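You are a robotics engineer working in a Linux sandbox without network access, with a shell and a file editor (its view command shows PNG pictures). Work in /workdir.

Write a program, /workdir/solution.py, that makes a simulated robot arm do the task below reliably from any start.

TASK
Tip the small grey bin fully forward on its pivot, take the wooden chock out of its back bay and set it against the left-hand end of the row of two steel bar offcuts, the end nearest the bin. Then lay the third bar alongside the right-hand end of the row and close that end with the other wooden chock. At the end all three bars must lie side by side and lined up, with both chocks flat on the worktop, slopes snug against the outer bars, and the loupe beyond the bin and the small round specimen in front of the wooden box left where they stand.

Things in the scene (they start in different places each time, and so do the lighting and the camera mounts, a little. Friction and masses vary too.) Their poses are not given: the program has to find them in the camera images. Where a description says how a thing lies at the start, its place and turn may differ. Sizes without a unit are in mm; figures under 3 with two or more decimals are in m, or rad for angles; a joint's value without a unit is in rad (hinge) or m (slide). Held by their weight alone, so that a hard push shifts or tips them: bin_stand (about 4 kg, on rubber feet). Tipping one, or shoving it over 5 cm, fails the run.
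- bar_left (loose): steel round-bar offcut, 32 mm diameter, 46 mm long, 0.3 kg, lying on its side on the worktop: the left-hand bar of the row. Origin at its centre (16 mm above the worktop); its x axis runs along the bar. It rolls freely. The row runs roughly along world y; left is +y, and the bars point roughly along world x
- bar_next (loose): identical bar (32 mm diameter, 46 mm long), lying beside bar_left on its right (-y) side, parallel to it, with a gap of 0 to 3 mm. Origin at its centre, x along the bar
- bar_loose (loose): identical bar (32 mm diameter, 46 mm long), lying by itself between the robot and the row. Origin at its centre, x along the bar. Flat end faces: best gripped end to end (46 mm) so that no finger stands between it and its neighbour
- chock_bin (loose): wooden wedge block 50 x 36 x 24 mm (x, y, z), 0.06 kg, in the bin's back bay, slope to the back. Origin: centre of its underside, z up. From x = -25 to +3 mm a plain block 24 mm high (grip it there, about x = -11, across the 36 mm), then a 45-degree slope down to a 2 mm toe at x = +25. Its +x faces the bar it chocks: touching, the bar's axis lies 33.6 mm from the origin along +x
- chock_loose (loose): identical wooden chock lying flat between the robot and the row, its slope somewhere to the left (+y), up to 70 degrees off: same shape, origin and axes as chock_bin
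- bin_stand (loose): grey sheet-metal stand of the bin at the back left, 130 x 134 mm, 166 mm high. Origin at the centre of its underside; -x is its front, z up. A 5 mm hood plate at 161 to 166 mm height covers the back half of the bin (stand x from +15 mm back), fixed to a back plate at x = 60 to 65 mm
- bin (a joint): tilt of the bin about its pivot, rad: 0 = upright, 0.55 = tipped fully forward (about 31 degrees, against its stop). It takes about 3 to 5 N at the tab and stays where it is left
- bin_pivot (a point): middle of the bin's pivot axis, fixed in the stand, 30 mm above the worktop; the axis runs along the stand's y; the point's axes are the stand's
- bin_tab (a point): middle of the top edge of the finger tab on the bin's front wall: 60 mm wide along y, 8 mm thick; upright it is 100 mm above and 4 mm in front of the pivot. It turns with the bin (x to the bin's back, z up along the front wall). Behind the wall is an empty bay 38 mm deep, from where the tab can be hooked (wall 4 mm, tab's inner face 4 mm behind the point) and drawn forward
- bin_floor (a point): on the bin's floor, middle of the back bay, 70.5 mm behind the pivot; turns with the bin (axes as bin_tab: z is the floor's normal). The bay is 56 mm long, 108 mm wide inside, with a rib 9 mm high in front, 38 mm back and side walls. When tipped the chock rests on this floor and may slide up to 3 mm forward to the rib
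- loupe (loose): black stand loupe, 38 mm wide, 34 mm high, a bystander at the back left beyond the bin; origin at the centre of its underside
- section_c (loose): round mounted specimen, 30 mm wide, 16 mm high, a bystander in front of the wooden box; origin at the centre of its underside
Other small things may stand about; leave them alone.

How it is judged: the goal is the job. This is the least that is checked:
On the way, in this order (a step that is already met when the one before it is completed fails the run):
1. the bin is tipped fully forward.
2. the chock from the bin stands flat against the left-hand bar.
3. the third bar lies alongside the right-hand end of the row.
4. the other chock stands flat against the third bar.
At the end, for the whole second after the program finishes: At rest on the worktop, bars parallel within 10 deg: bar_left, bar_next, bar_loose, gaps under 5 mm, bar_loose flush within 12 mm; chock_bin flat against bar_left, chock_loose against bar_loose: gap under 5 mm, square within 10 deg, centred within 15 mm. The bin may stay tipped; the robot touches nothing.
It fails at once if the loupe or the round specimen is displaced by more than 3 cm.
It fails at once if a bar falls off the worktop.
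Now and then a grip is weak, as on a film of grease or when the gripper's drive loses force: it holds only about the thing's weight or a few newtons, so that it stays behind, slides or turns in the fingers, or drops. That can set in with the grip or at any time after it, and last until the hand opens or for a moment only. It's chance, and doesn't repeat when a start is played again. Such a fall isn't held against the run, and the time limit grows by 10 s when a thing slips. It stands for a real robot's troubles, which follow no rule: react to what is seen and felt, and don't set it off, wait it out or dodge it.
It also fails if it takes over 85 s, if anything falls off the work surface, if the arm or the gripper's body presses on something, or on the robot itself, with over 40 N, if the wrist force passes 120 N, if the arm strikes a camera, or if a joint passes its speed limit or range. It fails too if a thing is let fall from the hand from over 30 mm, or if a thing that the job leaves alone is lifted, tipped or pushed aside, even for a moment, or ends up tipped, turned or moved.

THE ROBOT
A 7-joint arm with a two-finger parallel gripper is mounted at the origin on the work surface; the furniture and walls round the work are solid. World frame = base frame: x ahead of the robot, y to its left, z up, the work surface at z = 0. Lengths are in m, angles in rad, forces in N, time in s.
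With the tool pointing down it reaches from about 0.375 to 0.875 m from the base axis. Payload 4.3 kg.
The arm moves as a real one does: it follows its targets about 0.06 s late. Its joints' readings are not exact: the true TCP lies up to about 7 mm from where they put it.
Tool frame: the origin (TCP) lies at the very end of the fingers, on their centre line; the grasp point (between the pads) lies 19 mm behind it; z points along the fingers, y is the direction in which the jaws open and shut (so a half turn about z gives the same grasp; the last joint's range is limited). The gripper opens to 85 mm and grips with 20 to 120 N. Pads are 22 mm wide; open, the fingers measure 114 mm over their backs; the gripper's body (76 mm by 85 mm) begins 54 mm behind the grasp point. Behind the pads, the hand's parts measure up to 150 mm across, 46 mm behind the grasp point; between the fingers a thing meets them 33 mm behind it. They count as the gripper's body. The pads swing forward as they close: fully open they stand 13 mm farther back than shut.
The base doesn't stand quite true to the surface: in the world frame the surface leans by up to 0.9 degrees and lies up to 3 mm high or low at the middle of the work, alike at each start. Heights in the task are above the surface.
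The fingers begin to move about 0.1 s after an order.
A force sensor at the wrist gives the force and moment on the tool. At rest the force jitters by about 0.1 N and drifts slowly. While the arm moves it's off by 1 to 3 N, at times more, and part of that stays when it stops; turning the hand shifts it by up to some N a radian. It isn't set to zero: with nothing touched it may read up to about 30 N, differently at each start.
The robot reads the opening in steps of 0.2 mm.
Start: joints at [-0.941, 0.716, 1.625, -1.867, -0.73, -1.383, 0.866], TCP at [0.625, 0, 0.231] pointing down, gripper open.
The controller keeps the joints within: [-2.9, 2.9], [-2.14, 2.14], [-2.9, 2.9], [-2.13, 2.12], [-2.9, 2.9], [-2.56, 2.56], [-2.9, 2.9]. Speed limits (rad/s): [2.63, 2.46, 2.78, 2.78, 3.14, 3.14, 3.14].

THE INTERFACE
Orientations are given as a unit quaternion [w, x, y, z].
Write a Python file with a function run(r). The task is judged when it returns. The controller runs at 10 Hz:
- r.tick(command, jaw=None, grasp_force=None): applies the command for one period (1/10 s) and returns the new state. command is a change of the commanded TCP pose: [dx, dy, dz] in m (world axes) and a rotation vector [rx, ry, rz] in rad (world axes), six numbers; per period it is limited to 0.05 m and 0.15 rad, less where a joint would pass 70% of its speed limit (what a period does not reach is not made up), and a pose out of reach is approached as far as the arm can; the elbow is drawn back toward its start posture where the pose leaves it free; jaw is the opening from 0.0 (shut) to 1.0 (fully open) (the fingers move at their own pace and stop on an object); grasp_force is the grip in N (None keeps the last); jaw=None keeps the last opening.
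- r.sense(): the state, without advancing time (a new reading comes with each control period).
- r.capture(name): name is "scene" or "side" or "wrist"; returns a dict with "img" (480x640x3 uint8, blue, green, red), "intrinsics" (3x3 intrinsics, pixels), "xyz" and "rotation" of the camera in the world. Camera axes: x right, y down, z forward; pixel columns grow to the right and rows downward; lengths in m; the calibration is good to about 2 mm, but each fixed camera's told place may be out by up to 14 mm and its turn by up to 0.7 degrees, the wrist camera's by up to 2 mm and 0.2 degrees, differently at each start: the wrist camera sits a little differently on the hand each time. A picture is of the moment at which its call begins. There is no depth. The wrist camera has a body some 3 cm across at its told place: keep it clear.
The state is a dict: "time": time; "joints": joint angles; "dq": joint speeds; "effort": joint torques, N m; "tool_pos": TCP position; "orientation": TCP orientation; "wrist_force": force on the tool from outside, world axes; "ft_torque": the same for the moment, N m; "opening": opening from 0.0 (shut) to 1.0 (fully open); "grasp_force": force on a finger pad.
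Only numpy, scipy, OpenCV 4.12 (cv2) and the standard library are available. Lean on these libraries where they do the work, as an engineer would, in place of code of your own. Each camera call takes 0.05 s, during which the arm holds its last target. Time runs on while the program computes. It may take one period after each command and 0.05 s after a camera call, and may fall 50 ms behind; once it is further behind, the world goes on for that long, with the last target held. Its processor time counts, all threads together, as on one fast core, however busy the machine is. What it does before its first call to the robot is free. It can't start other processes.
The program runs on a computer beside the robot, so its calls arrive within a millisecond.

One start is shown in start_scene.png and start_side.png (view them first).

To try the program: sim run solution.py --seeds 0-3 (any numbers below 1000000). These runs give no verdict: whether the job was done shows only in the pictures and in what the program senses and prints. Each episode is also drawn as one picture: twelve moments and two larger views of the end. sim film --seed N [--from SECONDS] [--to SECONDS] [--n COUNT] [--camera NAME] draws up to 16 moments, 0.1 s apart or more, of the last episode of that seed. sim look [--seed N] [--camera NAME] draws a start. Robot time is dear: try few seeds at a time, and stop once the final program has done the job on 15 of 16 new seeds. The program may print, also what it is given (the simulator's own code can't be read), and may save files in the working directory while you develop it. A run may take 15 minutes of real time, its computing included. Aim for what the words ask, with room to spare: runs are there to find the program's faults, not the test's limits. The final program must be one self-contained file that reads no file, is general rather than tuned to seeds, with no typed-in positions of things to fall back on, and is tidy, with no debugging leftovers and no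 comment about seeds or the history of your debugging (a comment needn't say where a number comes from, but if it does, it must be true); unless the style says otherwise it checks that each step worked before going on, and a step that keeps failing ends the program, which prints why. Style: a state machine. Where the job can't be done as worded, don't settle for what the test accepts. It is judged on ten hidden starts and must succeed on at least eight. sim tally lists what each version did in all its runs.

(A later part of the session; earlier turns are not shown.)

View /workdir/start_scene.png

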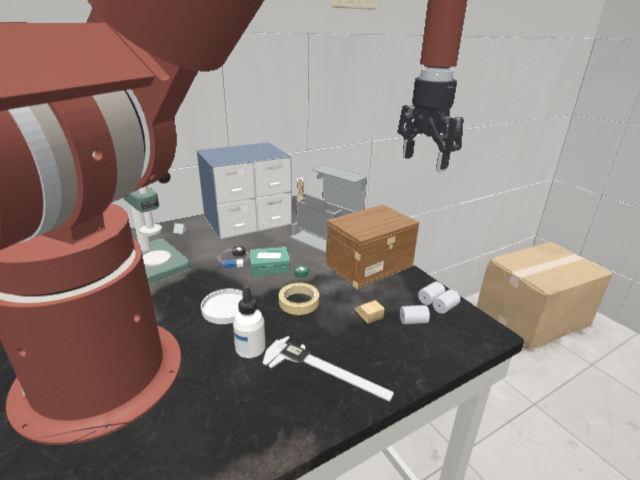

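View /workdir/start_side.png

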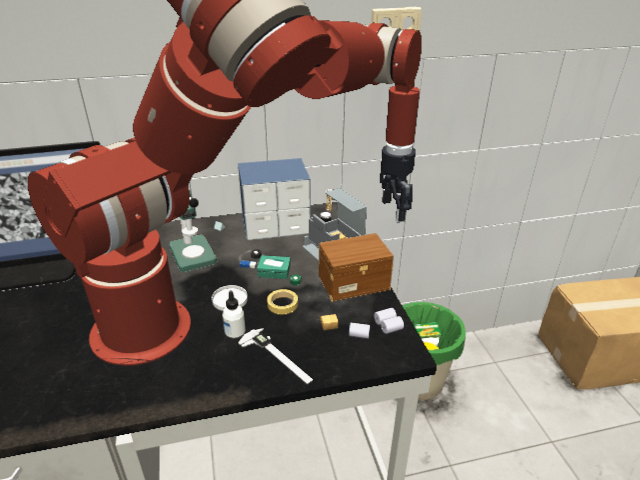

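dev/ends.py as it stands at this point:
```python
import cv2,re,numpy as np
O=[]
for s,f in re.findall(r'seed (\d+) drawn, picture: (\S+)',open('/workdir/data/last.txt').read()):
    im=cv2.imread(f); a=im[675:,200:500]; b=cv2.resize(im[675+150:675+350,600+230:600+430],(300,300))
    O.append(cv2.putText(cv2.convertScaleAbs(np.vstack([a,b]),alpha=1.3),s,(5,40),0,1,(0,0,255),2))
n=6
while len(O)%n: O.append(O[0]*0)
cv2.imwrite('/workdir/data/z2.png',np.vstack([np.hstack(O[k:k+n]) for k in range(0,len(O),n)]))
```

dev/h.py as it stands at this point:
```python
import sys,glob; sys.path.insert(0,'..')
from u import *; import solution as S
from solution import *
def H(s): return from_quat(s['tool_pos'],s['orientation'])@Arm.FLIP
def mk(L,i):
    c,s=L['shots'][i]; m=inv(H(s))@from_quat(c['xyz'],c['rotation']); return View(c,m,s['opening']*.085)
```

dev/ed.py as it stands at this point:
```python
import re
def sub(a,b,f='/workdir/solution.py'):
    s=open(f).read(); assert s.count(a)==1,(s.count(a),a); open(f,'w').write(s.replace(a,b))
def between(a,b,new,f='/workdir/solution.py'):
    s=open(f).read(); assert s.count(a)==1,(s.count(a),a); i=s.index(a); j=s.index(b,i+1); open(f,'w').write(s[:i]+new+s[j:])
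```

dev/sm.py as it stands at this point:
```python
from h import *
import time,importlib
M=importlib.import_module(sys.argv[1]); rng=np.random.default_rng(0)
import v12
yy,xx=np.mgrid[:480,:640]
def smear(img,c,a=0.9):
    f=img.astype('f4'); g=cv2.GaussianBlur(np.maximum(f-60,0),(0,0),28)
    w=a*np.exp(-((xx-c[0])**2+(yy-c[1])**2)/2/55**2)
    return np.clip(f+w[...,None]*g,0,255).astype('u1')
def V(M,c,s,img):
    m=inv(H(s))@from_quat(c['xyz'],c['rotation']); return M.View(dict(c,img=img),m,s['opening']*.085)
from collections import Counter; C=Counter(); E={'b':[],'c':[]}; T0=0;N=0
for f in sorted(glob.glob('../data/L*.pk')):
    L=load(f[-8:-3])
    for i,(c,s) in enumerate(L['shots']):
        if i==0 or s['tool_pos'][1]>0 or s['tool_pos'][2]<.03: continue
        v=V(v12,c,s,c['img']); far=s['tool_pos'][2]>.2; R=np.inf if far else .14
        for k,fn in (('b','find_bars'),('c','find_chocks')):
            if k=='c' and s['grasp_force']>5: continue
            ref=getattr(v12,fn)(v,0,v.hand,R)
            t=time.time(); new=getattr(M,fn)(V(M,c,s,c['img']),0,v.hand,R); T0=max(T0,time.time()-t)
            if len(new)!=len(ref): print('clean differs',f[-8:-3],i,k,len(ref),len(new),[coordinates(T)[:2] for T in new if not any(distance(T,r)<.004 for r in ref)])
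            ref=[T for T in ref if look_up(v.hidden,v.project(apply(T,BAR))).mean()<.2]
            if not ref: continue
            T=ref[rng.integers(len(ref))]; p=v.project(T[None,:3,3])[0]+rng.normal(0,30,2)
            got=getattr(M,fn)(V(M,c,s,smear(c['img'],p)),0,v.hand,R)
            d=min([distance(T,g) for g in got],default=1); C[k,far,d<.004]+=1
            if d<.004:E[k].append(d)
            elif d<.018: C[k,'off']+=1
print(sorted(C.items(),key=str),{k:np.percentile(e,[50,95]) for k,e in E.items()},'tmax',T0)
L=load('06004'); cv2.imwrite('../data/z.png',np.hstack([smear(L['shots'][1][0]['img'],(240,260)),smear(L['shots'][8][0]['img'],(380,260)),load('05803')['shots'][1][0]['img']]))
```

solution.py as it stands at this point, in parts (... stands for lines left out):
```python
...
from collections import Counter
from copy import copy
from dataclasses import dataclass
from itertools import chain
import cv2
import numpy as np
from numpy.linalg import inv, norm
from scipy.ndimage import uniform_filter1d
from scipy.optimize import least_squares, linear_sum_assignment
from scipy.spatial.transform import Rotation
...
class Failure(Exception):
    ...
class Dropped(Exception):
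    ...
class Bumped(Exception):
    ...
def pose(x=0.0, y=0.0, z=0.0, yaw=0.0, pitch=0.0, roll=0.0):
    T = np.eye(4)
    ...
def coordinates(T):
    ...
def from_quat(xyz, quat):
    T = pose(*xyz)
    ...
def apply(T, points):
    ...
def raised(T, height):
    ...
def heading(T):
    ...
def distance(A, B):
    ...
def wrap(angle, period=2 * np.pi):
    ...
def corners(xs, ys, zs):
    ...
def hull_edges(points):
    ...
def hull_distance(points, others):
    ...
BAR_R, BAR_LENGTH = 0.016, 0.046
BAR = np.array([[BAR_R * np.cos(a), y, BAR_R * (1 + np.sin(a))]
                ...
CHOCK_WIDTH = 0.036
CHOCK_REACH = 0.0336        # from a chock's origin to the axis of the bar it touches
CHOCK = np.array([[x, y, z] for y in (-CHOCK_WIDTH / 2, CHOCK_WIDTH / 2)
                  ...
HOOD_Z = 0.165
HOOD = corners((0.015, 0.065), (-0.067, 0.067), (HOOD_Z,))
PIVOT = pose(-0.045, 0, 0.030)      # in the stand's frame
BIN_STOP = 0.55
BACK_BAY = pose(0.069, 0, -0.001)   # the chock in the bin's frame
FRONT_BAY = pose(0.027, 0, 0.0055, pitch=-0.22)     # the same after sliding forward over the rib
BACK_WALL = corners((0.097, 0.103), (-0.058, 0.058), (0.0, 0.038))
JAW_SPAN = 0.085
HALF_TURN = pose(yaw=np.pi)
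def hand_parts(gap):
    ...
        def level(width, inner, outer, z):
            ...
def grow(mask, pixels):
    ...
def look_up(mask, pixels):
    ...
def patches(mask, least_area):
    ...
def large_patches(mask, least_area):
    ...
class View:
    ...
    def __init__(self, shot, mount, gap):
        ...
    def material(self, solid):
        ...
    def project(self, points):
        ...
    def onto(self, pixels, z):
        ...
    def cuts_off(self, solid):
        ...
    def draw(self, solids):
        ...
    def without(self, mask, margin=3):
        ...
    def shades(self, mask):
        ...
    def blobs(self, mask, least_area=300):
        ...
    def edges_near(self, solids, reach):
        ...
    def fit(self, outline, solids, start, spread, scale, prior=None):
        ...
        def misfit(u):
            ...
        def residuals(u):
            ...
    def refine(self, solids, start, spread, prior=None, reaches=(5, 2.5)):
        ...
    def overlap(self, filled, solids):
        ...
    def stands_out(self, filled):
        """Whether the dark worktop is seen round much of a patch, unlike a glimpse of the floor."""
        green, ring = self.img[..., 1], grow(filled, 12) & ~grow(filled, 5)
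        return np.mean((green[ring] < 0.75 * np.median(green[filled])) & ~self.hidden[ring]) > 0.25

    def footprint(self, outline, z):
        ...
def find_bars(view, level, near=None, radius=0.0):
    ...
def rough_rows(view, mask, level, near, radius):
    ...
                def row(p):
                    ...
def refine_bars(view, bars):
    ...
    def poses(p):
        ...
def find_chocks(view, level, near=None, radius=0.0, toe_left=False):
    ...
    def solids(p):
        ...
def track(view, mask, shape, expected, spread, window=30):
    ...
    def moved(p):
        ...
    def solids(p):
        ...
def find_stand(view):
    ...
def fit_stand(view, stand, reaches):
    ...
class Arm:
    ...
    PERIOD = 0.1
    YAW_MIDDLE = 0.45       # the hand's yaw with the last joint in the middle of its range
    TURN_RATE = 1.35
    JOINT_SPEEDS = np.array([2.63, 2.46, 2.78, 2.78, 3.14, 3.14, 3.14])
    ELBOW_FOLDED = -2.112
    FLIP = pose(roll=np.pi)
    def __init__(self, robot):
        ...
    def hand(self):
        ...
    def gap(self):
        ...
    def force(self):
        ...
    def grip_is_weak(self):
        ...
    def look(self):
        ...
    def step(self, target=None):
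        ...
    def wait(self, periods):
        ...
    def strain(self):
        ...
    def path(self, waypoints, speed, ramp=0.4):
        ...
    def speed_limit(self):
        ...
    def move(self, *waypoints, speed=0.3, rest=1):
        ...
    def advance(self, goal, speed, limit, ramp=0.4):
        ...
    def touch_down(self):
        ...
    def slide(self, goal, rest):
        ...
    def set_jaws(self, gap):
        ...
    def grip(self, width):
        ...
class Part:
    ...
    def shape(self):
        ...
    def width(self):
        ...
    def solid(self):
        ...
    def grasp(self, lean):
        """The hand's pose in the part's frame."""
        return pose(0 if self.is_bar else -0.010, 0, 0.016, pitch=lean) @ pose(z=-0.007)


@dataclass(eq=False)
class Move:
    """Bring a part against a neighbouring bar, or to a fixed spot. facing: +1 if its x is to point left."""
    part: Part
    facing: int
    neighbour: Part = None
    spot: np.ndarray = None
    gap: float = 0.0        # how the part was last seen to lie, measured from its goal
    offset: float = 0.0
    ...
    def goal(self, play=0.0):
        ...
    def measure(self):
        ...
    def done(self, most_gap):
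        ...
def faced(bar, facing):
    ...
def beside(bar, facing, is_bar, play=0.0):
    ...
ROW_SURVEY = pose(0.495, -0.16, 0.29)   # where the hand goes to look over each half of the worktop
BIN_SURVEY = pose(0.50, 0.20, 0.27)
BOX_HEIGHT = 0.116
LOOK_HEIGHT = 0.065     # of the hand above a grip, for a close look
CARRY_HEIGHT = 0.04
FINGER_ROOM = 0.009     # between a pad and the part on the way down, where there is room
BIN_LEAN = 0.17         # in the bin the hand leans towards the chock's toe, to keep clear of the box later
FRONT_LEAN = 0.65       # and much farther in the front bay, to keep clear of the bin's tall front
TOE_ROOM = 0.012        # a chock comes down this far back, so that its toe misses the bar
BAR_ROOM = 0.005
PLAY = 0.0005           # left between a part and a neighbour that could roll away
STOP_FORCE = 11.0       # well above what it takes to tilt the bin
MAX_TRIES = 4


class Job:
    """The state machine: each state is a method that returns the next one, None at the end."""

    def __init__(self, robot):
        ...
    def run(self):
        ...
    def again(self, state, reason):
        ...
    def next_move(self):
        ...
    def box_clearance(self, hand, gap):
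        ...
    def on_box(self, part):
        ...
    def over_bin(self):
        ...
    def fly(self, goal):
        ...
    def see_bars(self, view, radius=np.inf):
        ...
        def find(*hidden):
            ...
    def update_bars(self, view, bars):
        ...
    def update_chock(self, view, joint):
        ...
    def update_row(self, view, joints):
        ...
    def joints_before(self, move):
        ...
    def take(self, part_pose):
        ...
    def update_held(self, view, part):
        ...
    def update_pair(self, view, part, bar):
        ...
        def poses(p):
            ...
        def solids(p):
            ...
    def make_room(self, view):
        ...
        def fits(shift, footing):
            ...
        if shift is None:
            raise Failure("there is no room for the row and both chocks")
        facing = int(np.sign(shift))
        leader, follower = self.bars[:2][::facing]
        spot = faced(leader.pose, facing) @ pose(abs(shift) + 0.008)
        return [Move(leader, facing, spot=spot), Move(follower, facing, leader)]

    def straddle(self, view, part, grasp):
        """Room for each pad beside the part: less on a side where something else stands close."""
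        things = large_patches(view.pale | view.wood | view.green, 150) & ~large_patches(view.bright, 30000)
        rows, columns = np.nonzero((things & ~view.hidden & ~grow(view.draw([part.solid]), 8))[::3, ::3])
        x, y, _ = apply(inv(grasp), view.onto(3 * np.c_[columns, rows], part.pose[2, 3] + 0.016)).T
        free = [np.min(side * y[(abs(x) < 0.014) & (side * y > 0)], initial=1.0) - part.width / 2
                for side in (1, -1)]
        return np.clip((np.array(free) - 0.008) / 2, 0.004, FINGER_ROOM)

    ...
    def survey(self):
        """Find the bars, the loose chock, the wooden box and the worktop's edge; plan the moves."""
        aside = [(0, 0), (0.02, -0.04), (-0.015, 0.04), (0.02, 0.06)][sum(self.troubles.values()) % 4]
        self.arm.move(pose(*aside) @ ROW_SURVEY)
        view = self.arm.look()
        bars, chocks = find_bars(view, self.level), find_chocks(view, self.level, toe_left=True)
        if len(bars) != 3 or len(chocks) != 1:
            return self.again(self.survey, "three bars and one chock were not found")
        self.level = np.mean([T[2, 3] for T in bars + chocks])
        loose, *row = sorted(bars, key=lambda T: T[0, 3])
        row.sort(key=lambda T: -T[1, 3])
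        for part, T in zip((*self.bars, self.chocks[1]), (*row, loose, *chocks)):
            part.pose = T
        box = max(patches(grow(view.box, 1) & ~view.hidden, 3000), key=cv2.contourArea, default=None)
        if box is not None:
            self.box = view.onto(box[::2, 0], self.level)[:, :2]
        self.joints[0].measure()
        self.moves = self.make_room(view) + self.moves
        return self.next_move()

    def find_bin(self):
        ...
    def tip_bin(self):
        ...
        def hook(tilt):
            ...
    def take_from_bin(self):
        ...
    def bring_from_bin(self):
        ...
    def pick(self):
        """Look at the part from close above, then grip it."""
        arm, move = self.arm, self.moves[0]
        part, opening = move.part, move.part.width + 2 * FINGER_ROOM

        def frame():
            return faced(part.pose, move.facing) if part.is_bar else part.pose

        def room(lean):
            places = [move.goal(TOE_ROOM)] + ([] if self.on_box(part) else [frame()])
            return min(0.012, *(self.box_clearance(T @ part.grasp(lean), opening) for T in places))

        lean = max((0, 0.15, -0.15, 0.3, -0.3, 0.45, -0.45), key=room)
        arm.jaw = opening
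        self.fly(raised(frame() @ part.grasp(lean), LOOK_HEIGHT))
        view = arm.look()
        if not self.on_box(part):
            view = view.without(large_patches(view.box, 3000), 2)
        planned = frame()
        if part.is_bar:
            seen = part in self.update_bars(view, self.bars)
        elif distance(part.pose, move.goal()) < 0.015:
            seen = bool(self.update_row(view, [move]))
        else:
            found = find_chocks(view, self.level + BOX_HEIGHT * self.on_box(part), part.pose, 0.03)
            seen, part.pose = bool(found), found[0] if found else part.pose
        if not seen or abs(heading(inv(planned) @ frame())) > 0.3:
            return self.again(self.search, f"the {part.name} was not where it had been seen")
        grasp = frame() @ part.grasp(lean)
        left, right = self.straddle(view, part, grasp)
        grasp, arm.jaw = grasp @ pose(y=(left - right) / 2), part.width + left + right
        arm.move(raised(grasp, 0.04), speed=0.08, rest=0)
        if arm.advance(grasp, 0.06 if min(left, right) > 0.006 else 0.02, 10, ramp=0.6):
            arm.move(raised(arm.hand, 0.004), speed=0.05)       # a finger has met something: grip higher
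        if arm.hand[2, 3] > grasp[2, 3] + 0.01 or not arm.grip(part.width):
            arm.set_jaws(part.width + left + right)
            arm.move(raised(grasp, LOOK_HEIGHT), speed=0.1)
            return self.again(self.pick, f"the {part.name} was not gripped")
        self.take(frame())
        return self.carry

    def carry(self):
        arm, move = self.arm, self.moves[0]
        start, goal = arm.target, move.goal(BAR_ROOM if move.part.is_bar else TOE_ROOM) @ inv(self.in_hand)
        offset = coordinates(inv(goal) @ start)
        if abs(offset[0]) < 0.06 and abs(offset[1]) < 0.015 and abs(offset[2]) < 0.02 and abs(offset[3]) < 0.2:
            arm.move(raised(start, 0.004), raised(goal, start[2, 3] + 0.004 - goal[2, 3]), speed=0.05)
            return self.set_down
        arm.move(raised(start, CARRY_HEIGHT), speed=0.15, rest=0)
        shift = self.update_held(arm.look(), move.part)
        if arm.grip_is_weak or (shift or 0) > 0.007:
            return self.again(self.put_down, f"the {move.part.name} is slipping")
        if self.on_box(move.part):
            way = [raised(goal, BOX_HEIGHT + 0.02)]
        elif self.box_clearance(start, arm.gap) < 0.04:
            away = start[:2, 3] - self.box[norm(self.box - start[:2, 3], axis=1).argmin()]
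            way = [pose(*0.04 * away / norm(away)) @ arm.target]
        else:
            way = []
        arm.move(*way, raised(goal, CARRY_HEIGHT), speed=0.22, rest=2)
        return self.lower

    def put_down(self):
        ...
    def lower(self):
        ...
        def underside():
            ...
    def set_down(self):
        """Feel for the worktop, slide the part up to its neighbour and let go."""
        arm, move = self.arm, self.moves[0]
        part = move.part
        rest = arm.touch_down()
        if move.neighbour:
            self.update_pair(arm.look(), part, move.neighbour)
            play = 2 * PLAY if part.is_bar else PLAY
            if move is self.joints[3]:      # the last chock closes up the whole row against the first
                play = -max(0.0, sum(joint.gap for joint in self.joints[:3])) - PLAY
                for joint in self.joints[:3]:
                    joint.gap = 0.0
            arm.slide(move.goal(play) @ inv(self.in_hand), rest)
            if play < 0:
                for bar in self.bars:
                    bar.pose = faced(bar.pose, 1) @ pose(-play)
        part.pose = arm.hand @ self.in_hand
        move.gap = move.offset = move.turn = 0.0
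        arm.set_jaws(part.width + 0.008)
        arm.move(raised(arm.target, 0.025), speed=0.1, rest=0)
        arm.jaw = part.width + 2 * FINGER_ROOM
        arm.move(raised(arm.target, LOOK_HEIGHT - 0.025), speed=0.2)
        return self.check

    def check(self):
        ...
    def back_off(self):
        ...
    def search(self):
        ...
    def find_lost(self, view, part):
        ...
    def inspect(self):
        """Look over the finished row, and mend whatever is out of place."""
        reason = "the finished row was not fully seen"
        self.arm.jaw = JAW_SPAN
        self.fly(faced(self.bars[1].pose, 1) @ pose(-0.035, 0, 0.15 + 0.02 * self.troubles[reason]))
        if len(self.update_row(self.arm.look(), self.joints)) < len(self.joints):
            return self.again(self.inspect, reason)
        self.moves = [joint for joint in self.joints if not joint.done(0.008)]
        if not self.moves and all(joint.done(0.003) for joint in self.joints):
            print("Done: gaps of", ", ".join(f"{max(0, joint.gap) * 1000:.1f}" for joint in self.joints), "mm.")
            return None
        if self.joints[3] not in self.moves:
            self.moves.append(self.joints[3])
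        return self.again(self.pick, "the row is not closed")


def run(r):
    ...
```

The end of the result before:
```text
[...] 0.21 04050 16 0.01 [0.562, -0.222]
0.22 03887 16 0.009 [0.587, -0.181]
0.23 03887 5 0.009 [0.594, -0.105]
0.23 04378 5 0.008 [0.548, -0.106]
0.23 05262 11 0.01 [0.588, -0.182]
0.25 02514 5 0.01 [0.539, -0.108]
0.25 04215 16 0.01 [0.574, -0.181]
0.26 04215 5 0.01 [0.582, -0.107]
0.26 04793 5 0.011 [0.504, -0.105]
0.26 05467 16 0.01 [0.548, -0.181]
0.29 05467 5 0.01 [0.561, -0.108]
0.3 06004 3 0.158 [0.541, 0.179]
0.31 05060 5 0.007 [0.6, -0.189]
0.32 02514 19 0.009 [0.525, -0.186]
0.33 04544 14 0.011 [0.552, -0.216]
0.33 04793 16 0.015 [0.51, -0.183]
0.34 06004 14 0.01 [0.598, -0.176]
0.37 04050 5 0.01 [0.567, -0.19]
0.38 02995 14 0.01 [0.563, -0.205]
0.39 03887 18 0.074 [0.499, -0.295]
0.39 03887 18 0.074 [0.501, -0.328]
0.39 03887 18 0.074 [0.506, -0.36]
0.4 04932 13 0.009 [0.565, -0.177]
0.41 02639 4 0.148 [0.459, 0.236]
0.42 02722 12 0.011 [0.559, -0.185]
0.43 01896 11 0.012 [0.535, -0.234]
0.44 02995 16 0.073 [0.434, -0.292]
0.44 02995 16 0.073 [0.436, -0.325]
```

```bash
cd /workdir && sed -i 's/& ~self.hidden\[ring\]) > 0.25/\& ~self.hidden[ring]) > 0.4/' solution.py && (cd dev; python3 sm.py solution | grep -v " c [01] [12]") && grep -B3 -A12 "row is not closed" data/f1.txt | head -40; sim run solution.py --seeds 200-207 > data/last.txt; cp data/last.txt data/f2.txt; grep -E "^seed|peaks|again|Done|Stopped|Error|Trace|File" data/last.txt | grep -v drawn | sed 's/(forces smoothed.*limit)//'; cd dev; python3 ends.py
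```

View /workdir/data/z2.png

```text
clean differs 03275 17 b 1 2 [array([ 0.5594, -0.1868])]
clean differs 05060 18 b 0 1 [array([ 0.605 , -0.2152])]
clean differs 06004 10 b 0 3 [array([ 0.5559, -0.1759]), array([ 0.5906, -0.1062]), array([ 0.5923, -0.1383])]
clean differs 06004 11 b 0 1 [array([ 0.5571, -0.1777])]
[(('b', np.False_, np.False_), 3), (('b', np.False_, np.True_), 196), (('b', np.True_, np.True_), 27), (('c', 'off'), 1), (('c', np.False_, np.False_), 6), (('c', np.False_, np.True_), 86), (('c', np.True_, np.False_), 2), (('c', np.True_, np.True_), 22)] {'b': array([0.0001, 0.0002]), 'c': array([0.0002, 0.0007])} tmax 0.3977169990539551
     40.9 s  set_down
     45.8 s  check
     45.8 s  inspect
             the row is not closed; trying again
     46.5 s  pick
     49.8 s  carry
     50.5 s  set_down
     54.6 s  check
     54.6 s  inspect
    Done: gaps of 0.7, 0.4, 0.0, 1.6 mm.
seed 102: ran (72.1 s)
  peaks (forces smoothed over 0.04 s; joint_speed as a share of its limit): {'wrist_N': 30.5, 'joint_speed': 0.56}
  printed:
      0.0 s  survey
      1.2 s  pick
      6.0 s  carry
--
     56.8 s  set_down
     61.2 s  check
     61.2 s  inspect
             the row is not closed; trying again
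     62.0 s  pick
     65.2 s  carry
     66.0 s  set_down
     70.0 s  check
     70.0 s  inspect
    Done: gaps of 0.4, 0.3, 0.0, 1.9 mm.
seed 103: ran (50.45 s)
  peaks (forces smoothed over 0.04 s; joint_speed as a share of its limit): {'wrist_N': 30.05, 'joint_speed': 0.57}
  printed:
      0.0 s  survey
      1.2 s  find_bin
      3.9 s  tip_bin
seed 200: ran (51.55 s)
  peaks : {'wrist_N': 40.25, 'joint_speed': 0.51}
    Done: gaps of 0.1, 0.3, 0.0, 1.3 mm.
seed 201: ran (65.49 s, 0.09 s of it while the program computed)
  peaks : {'wrist_N': 32.59, 'joint_speed': 0.48}
    Done: gaps of 0.4, 0.4, 0.0, 0.5 mm.
seed 202: stopped at 19.51 s: the force at the wrist passed 120 N (19.51 s)
  peaks : {'wrist_N': 130.58, 'joint_speed': 0.39}
             the hand ran into something; trying again
seed 203: ran (49.38 s, 0.12 s of it while the program computed)
  peaks : {'wrist_N': 30.86, 'joint_speed': 0.48}
    Done: gaps of 0.1, 0.3, 0.0, 0.8 mm.
seed 204: ran (63.2 s, 0.1 s of it while the program computed)
  peaks : {'wrist_N': 36.23, 'joint_speed': 0.49}
    Done: gaps of 0.3, 0.2, 0.0, 2.0 mm.
seed 205: ran (64.53 s, 0.23 s of it while the program computed)
  peaks : {'wrist_N': 58.37, 'joint_speed': 0.45}
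    Done: gaps of 0.2, 0.4, 0.1, 2.8 mm.
seed 206: ran (51.85 s)
  peaks : {'wrist_N': 30.08, 'joint_speed': 0.42}
    Done: gaps of 0.4, 0.2, 0.2, 0.7 mm.
seed 207: ran (66.3 s, 0.2 s of it while the program computed)
  peaks : {'wrist_N': 37.35, 'joint_speed': 0.51}
    Done: gaps of 0.8, 0.2, 0.0, 1.6 mm.
```

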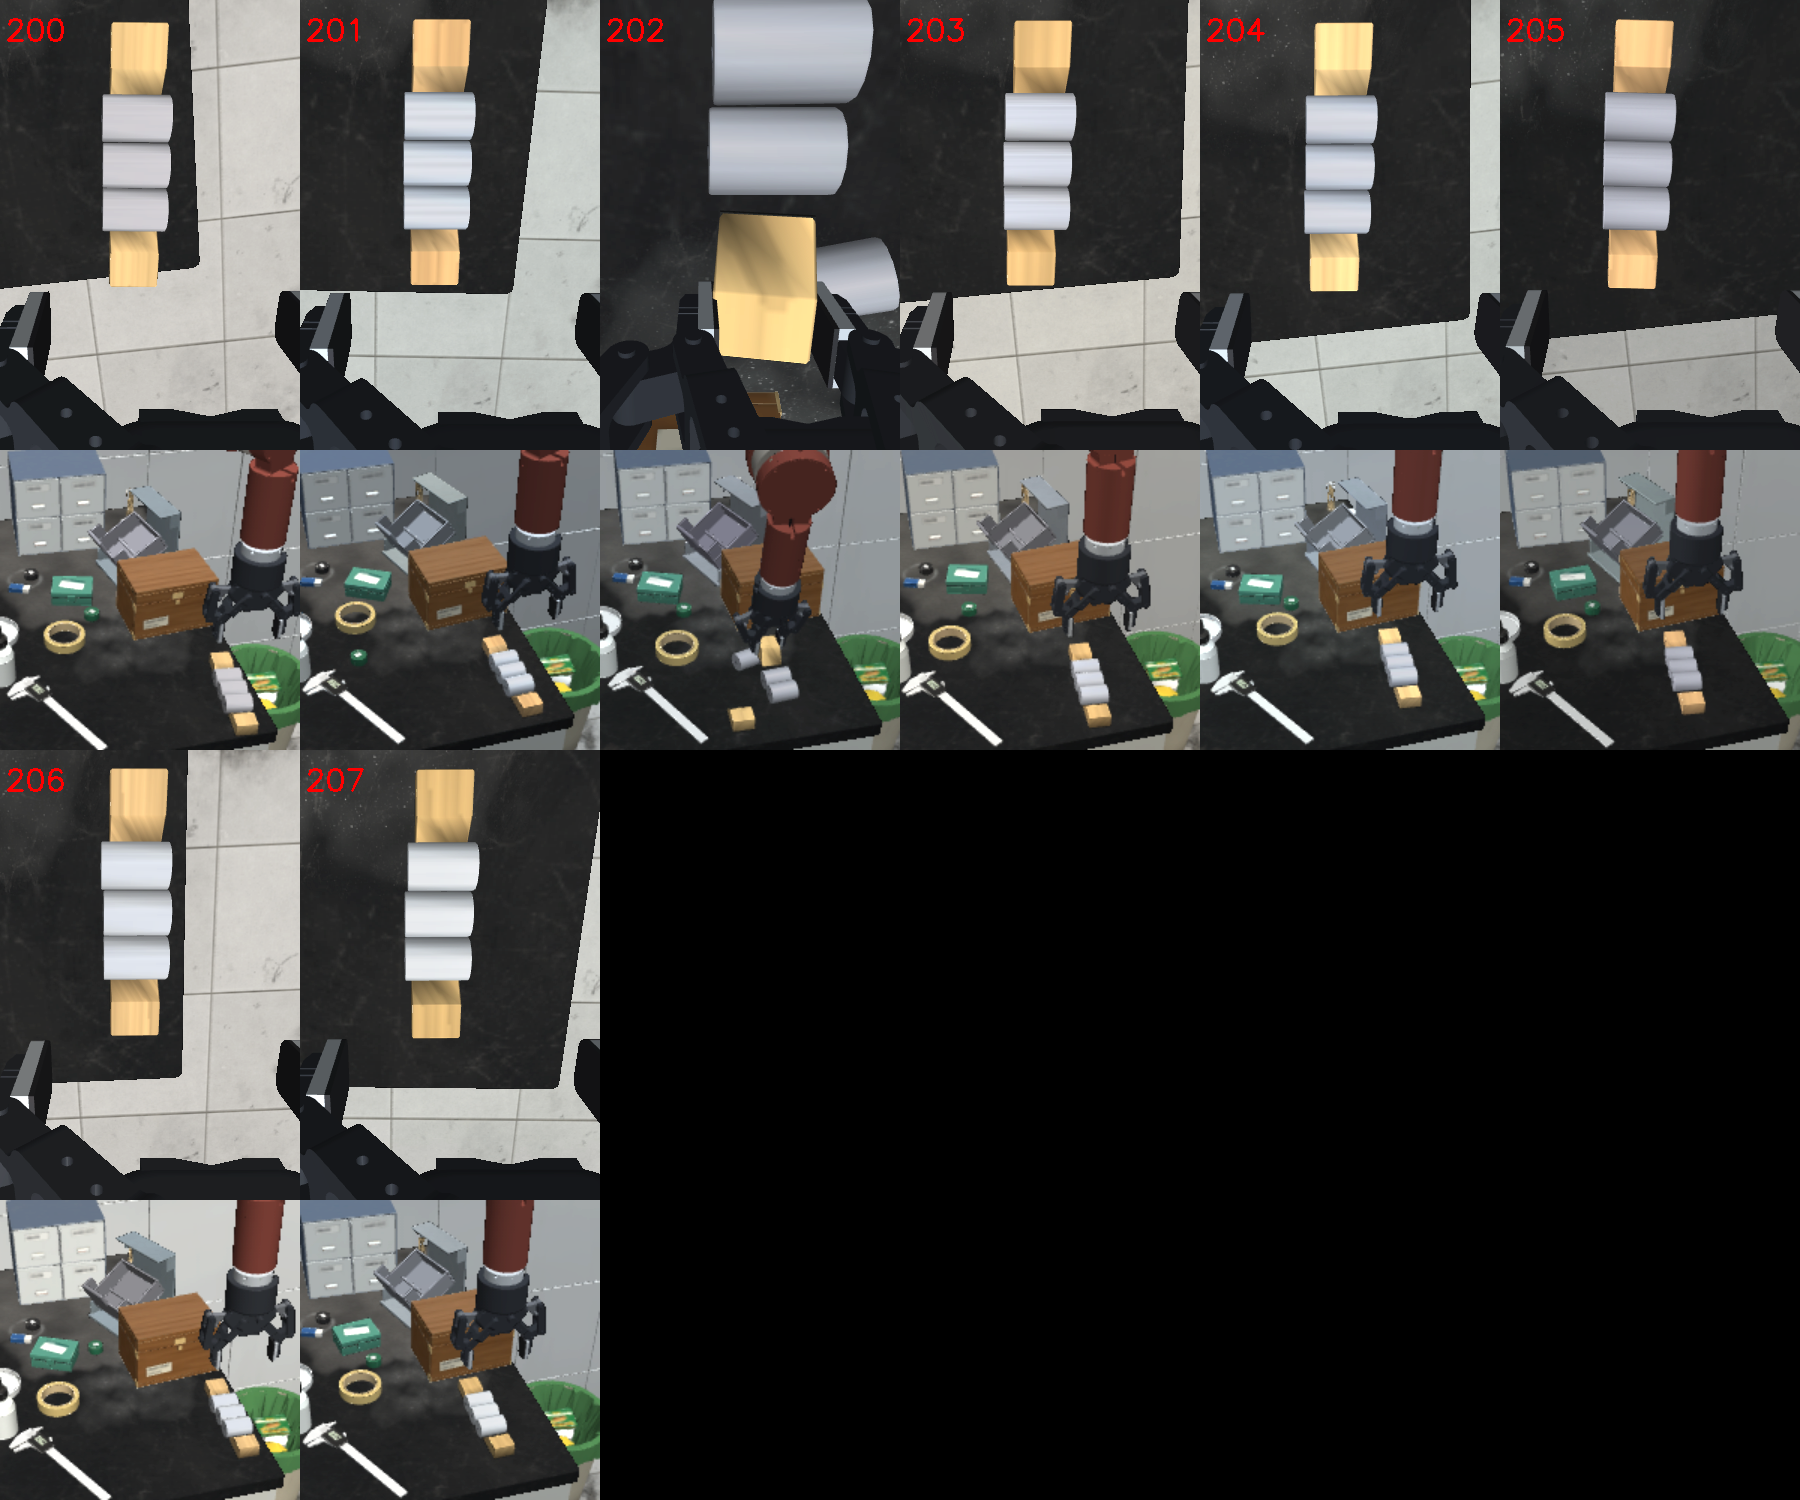

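```bash
cd /workdir && grep -A14 "seed 202: st" data/f2.txt; mkdir -p data/S; cat solution.py > dev/t.py && cat >> dev/t.py <<'E'

import pickle
def run(r):
    a=Arm(r); a.move(ROW_SURVEY); c=r.capture('wrist'); tag='%05d'%(abs(r.capture('scene')['xyz'][0])*1e5)
    pickle.dump((c,a.state),open('/workdir/data/S/%s.pk'%tag,'wb')); print('TAG',tag)
E
sim run dev/t.py --seeds 202,300-339 > data/surv.txt; grep -E "^seed.*ran|TAG" data/surv.txt | awk '{printf "%s ",$2} NR%2==0{printf "| "}'
```

```text
seed 202: stopped at 19.51 s: the force at the wrist passed 120 N (19.51 s)
  peaks (forces smoothed over 0.04 s; joint_speed as a share of its limit): {'wrist_N': 130.58, 'joint_speed': 0.39}
  printed:
      0.0 s  survey
      1.2 s  find_bin
      3.9 s  tip_bin
      8.6 s  take_from_bin
     13.3 s  bring_from_bin
     16.9 s  lower
             the hand ran into something; trying again
     17.6 s  back_off
     18.5 s  lower
seed 203: ran (49.38 s, 0.12 s of it while the program computed)
  peaks (forces smoothed over 0.04 s; joint_speed as a share of its limit): {'wrist_N': 30.86, 'joint_speed': 0.48}
  printed:
202: 03656 | 300: 03810 | 301: 05367 | 302: 05347 | 303: 03901 | 304: 03174 | 305: 02078 | 306: 04090 | 307: 02681 | 308: 02716 | 309: 05404 | 310: 04597 | 311: 04955 | 312: 04559 | 313: 05150 | 314: 04546 | 315: 06149 | 316: 04018 | 317: 03426 | 318: 05422 | 319: 05032 | 320: 05485 | 321: 01988 | 322: 02170 | 323: 03342 | 324: 02439 | 325: 03485 | 326: 03517 | 327: 02857 | 328: 03552 | 329: 04609 | 330: 03337 | 331: 03537 | 332: 05124 | 333: 05882 | 334: 05252 | 335: 02891 | 336: 05729 | 337: 04785 | 338: 02611 | 339: 03527 |
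```

```bash
cd /workdir/dev && cat > sv.py <<'E'
from h import *
import re
txt=open('../data/surv.txt').read(); pairs=re.findall(r'seed (\d+): ran.*?TAG (\d+)',txt,re.S)
class A:
    def __init__(s,c,st): s.c=c; s.state=st; s.mount=inv(H(st))@from_quat(c['xyz'],c['rotation'])
    def move(s,*a,**k): pass
    def look(s): s.v=View(s.c,s.mount,.085); return s.v
S.Arm=lambda r:r; O=[]
for seed,tag in pairs:
    c,st=pickle.load(open('../data/S/%s.pk'%tag,'rb')); j=Job(A(c,st)); im=c['img'].copy()
    try: n=j.survey().__name__
    except Failure as e: n=str(e)
    if n!='survey':
        note=[(m.part.name[:5],(m.spot[:2,3]-m.part.pose[:2,3]).round(3).tolist()) for m in j.moves if m.spot is not None]
        if note: print(seed,n,note)
        for m in j.moves:
            g=m.goal(); m.part.pose=g
            Z=corners((-.037 if not m.part.is_bar else -.021,.025 if not m.part.is_bar else .016),(-m.part.width/2,m.part.width/2),(0.016,)); F=corners((-.033 if not m.part.is_bar else -.016,.011),(-m.part.width/2-.022,m.part.width/2+.022),(.016,))
            for q in (Z,F): cv2.polylines(im,[cv2.convexHull(j.arm.v.project(apply(g,q)).astype('i4'))],True,(0,0,255) if m.spot is None else (0,255,0),1)
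    else: print(seed,'FAIL')
    O.append(cv2.putText(cv2.resize(im[:360,100:520],None,fx=.68,fy=.68,interpolation=cv2.INTER_AREA),seed,(5,22),0,.8,(0,255,0),2))
while len(O)%7: O.append(O[0]*0)
cv2.imwrite('../data/z.png',np.vstack([np.hstack(O[k:k+7]) for k in range(0,len(O),7)]))
E
python3 sv.py
```

View /workdir/data/z.png

```text
300 pick [('next ', [-0.002, -0.025])]
303 pick [('left-', [0.002, 0.027])]
304 pick [('next ', [0.0, -0.031])]
305 pick [('left-', [-0.0, 0.021])]
308 pick [('next ', [0.0, -0.039])]
311 pick [('left-', [-0.001, 0.023])]
312 pick [('next ', [-0.004, -0.025])]
321 pick [('next ', [-0.009, -0.04])]
325 pick [('next ', [0.0, -0.011])]
327 pick [('next ', [-0.004, -0.033])]
329 pick [('next ', [0.008, -0.046])]
332 pick [('next ', [0.001, -0.041])]
333 pick [('next ', [0.004, -0.031])]
334 pick [('left-', [0.002, 0.027])]
335 pick [('left-', [0.001, 0.027])]
338 pick [('next ', [0.001, -0.045])]
```

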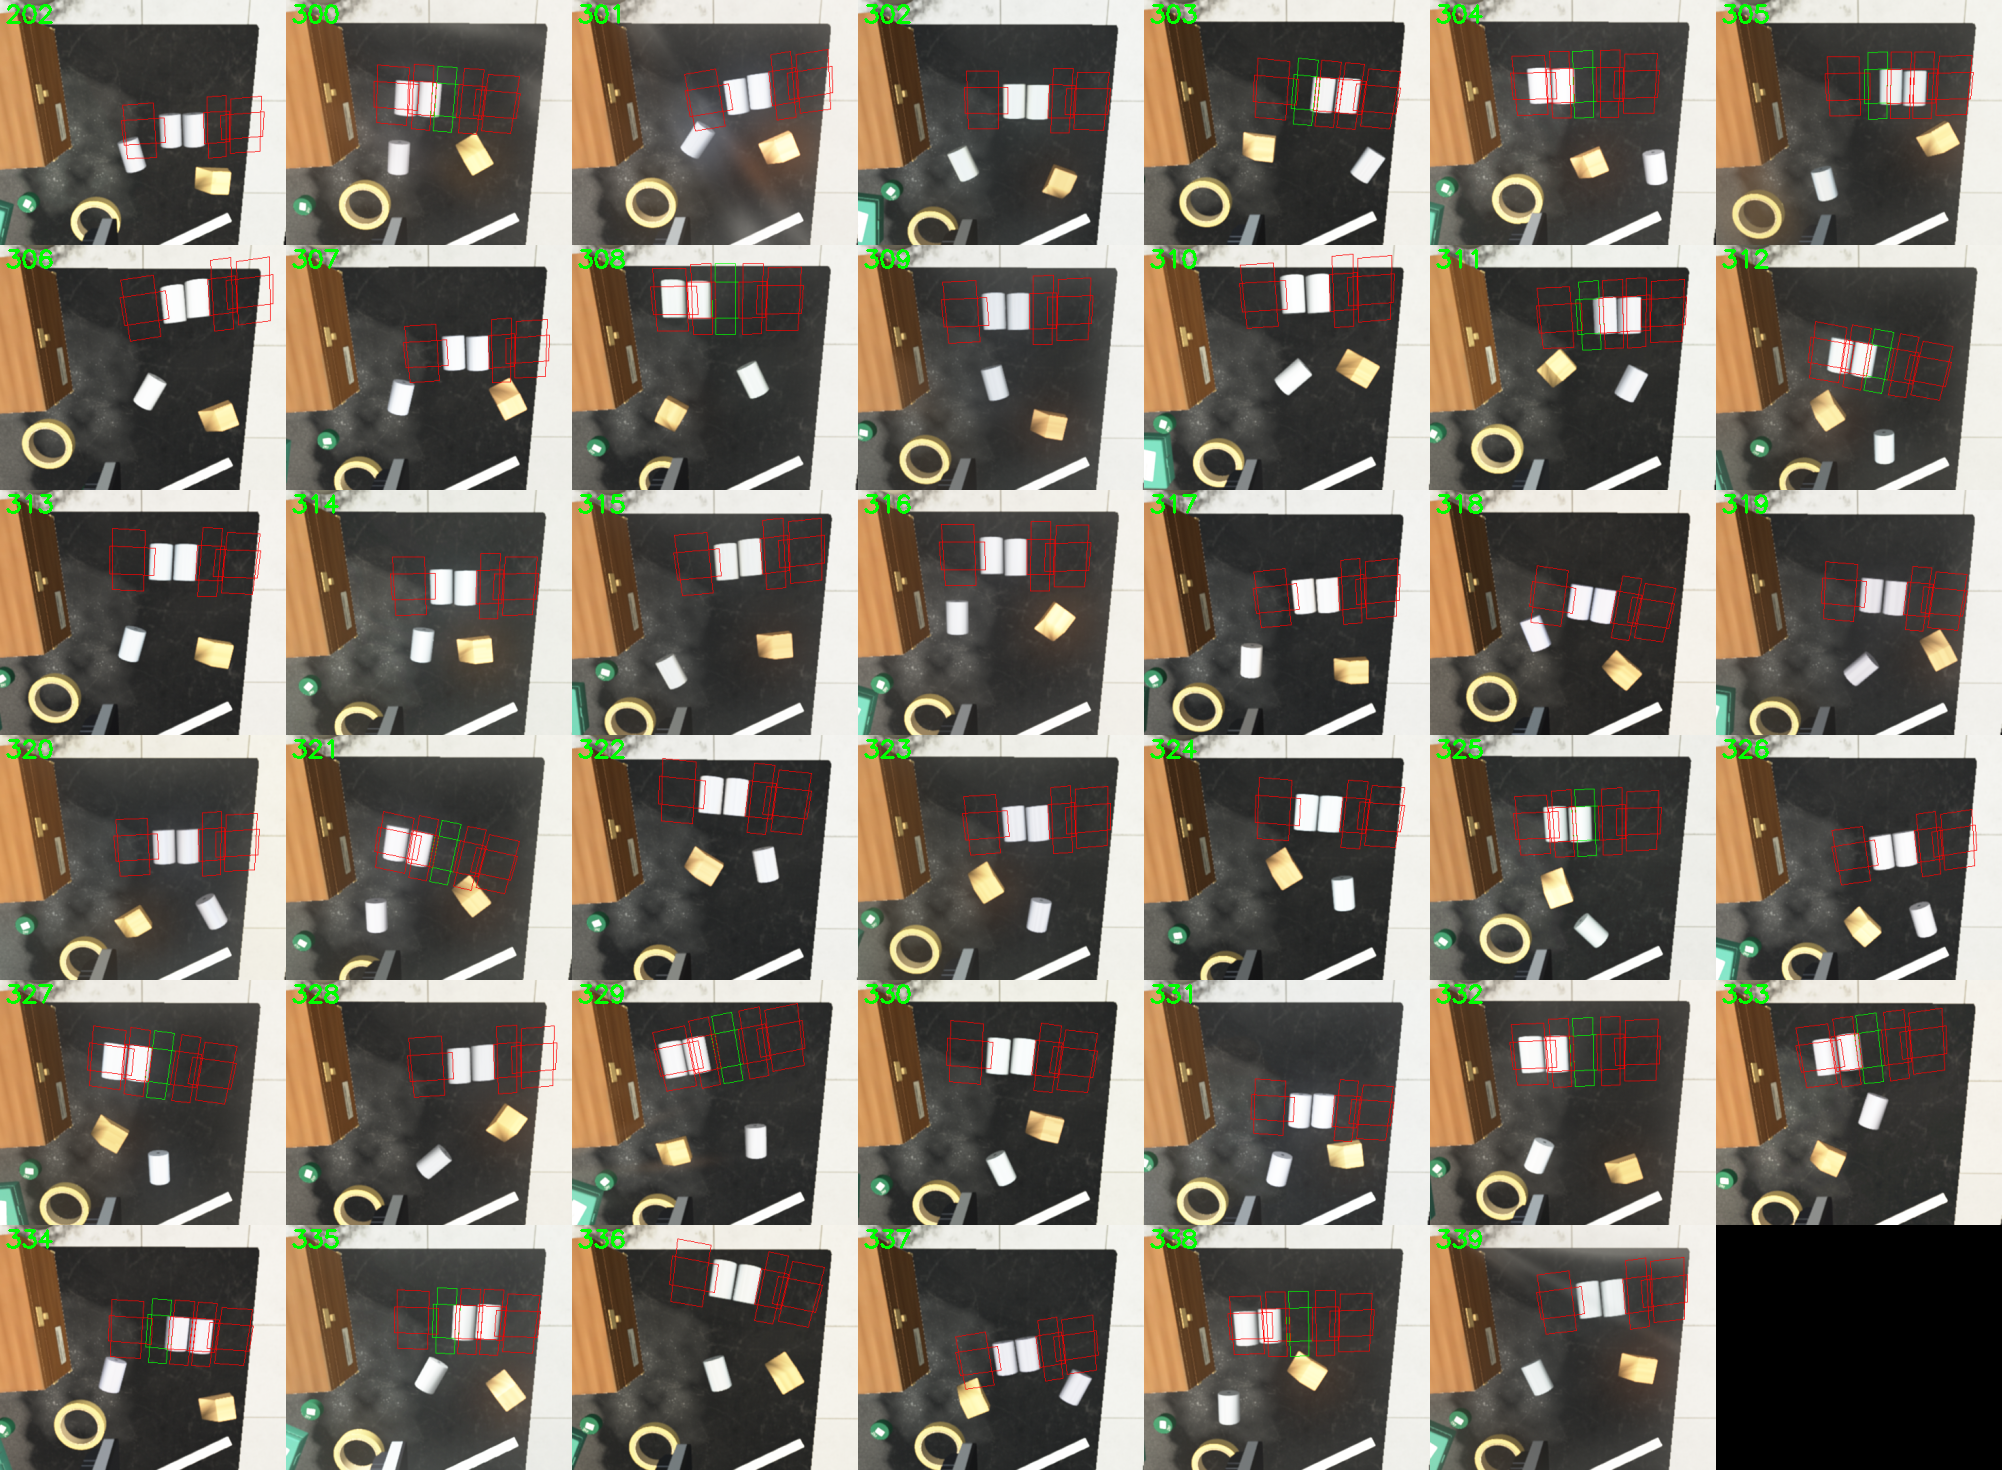

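```bash
cd /workdir/dev && python3 - <<'E'
from ed import *
sub('''        return pose(0 if self.is_bar else -0.010, 0, 0.016, pitch=lean) @ pose(z=-0.007)
''','''        return pose(0 if self.is_bar else -0.010, 0, 0.016, pitch=lean) @ pose(z=-0.007)

    def outline(self, at, margin=0.0):
        """The part's outline as seen from above, at the height of a grip."""
        return apply(at, self.shape * (1, 1, 0) + np.sign(self.shape) * (margin, margin, 0) + (0, 0, 0.016))

    def claim(self, at):
        """The same with the room that the fingers need, coming down a little short of the pose."""
        side = self.width / 2 + 0.022
        fingers = corners((-0.018, 0.014) if self.is_bar else (-0.038, 0.004), (-side, side), (0.016,))
        return np.vstack([self.outline(at), apply(at, fingers)])
''')
sub('''    def straddle(self''','''    def clear_the_way(self, view):
        """Moves that set a loose part aside, if it lies where the fingers must go before its own turn."""
        seen = {part: part.pose for part in self.bars + self.chocks}
        asides, claimed = [], np.zeros_like(view.hidden)
        for move in self.moves:
            part = move.part
            if part in (self.bars[2], self.chocks[1]) and (view.draw([part.outline(part.pose)]) & claimed).any():
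                part.pose = self.free_spot(view, part, claimed)
                asides.append(Move(part, 1, spot=part.pose))
            claimed |= view.draw([part.claim(T) for T in (part.pose, move.goal()) if T is not None])
            part.pose = move.goal()
        for part, T in seen.items():
            part.pose = T
        return asides

    def free_spot(self, view, part, claimed):
        """The nearest pose for a part that is off the claimed ground and clear of other things."""
        things = large_patches(view.bright | view.green | view.box | (view.wood & (view.img[..., 1] > 120)), 150)
        things &= ~grow(view.draw([part.solid]), 8)
        steps = np.arange(-10, 11) * 0.005
        for shift in sorted(corners(steps, steps, (0,)), key=norm):
            spot = pose(*shift) @ (faced(part.pose, 1) if part.is_bar else part.pose)
            if not ((view.draw([part.outline(spot, 0.008)]) & claimed).any()
                    or (view.draw([part.claim(spot)]) & things).any()):
                return spot
        raise Failure(f"the {part.name} is in the way, and there is no room to set it aside")

    def straddle(self''')
sub('''        self.moves = self.make_room(view) + self.moves
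''','''        self.moves[:0] = self.make_room(view)
        self.moves[:0] = self.clear_the_way(view)
''')
sub('''        elif distance(part.pose, move.goal()) < 0.015:''','''        elif move.neighbour and distance(part.pose, move.goal()) < 0.015:''')
sub('''        offset = coordinates(inv(goal) @ start)
        if abs(offset[0]) < 0.06 and abs(offset[1]) < 0.015 and abs(offset[2]) < 0.02 and abs(offset[3]) < 0.2:
''','''        nearby = (0.06, 0.015 if move.neighbour else 0.06, 0.02, 0.2)
        if np.all(np.abs(coordinates(inv(goal) @ start)[:4]) < nearby):
''')
sub("for joint in self.joints[:3])) - PLAY","for joint in self.joints[:3])) - PUSH")
sub('''STOP_FORCE =''','''PUSH = 0.0015           # how far the last chock is driven on once the row is closed
STOP_FORCE =''')
E
python3 sv.py
```

View /workdir/data/z.png

```text
202 pick [('third', [-0.015, 0.035])]
300 pick [('next ', [-0.002, -0.025])]
301 pick [('third', [-0.025, -0.01])]
303 pick [('left-', [0.002, 0.027])]
304 pick [('next ', [0.0, -0.031])]
305 pick [('left-', [-0.0, 0.021])]
307 pick [('third', [-0.01, 0.0]), ('loose', [-0.02, 0.015])]
308 pick [('next ', [0.0, -0.039])]
311 pick [('left-', [-0.001, 0.023])]
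312 pick [('next ', [-0.004, -0.025])]
318 pick [('third', [-0.025, 0.0])]
321 pick [('loose', [-0.02, -0.02]), ('next ', [-0.009, -0.04])]
325 pick [('next ', [0.0, -0.011])]
327 pick [('next ', [-0.004, -0.033])]
329 pick [('next ', [0.008, -0.046])]
332 pick [('next ', [0.001, -0.041])]
333 pick [('next ', [0.004, -0.031])]
334 pick [('left-', [0.002, 0.027])]
335 pick [('left-', [0.001, 0.027])]
337 pick [('loose', [-0.025, -0.01])]
338 pick [('loose', [-0.02, 0.0]), ('next ', [0.001, -0.045])]
```

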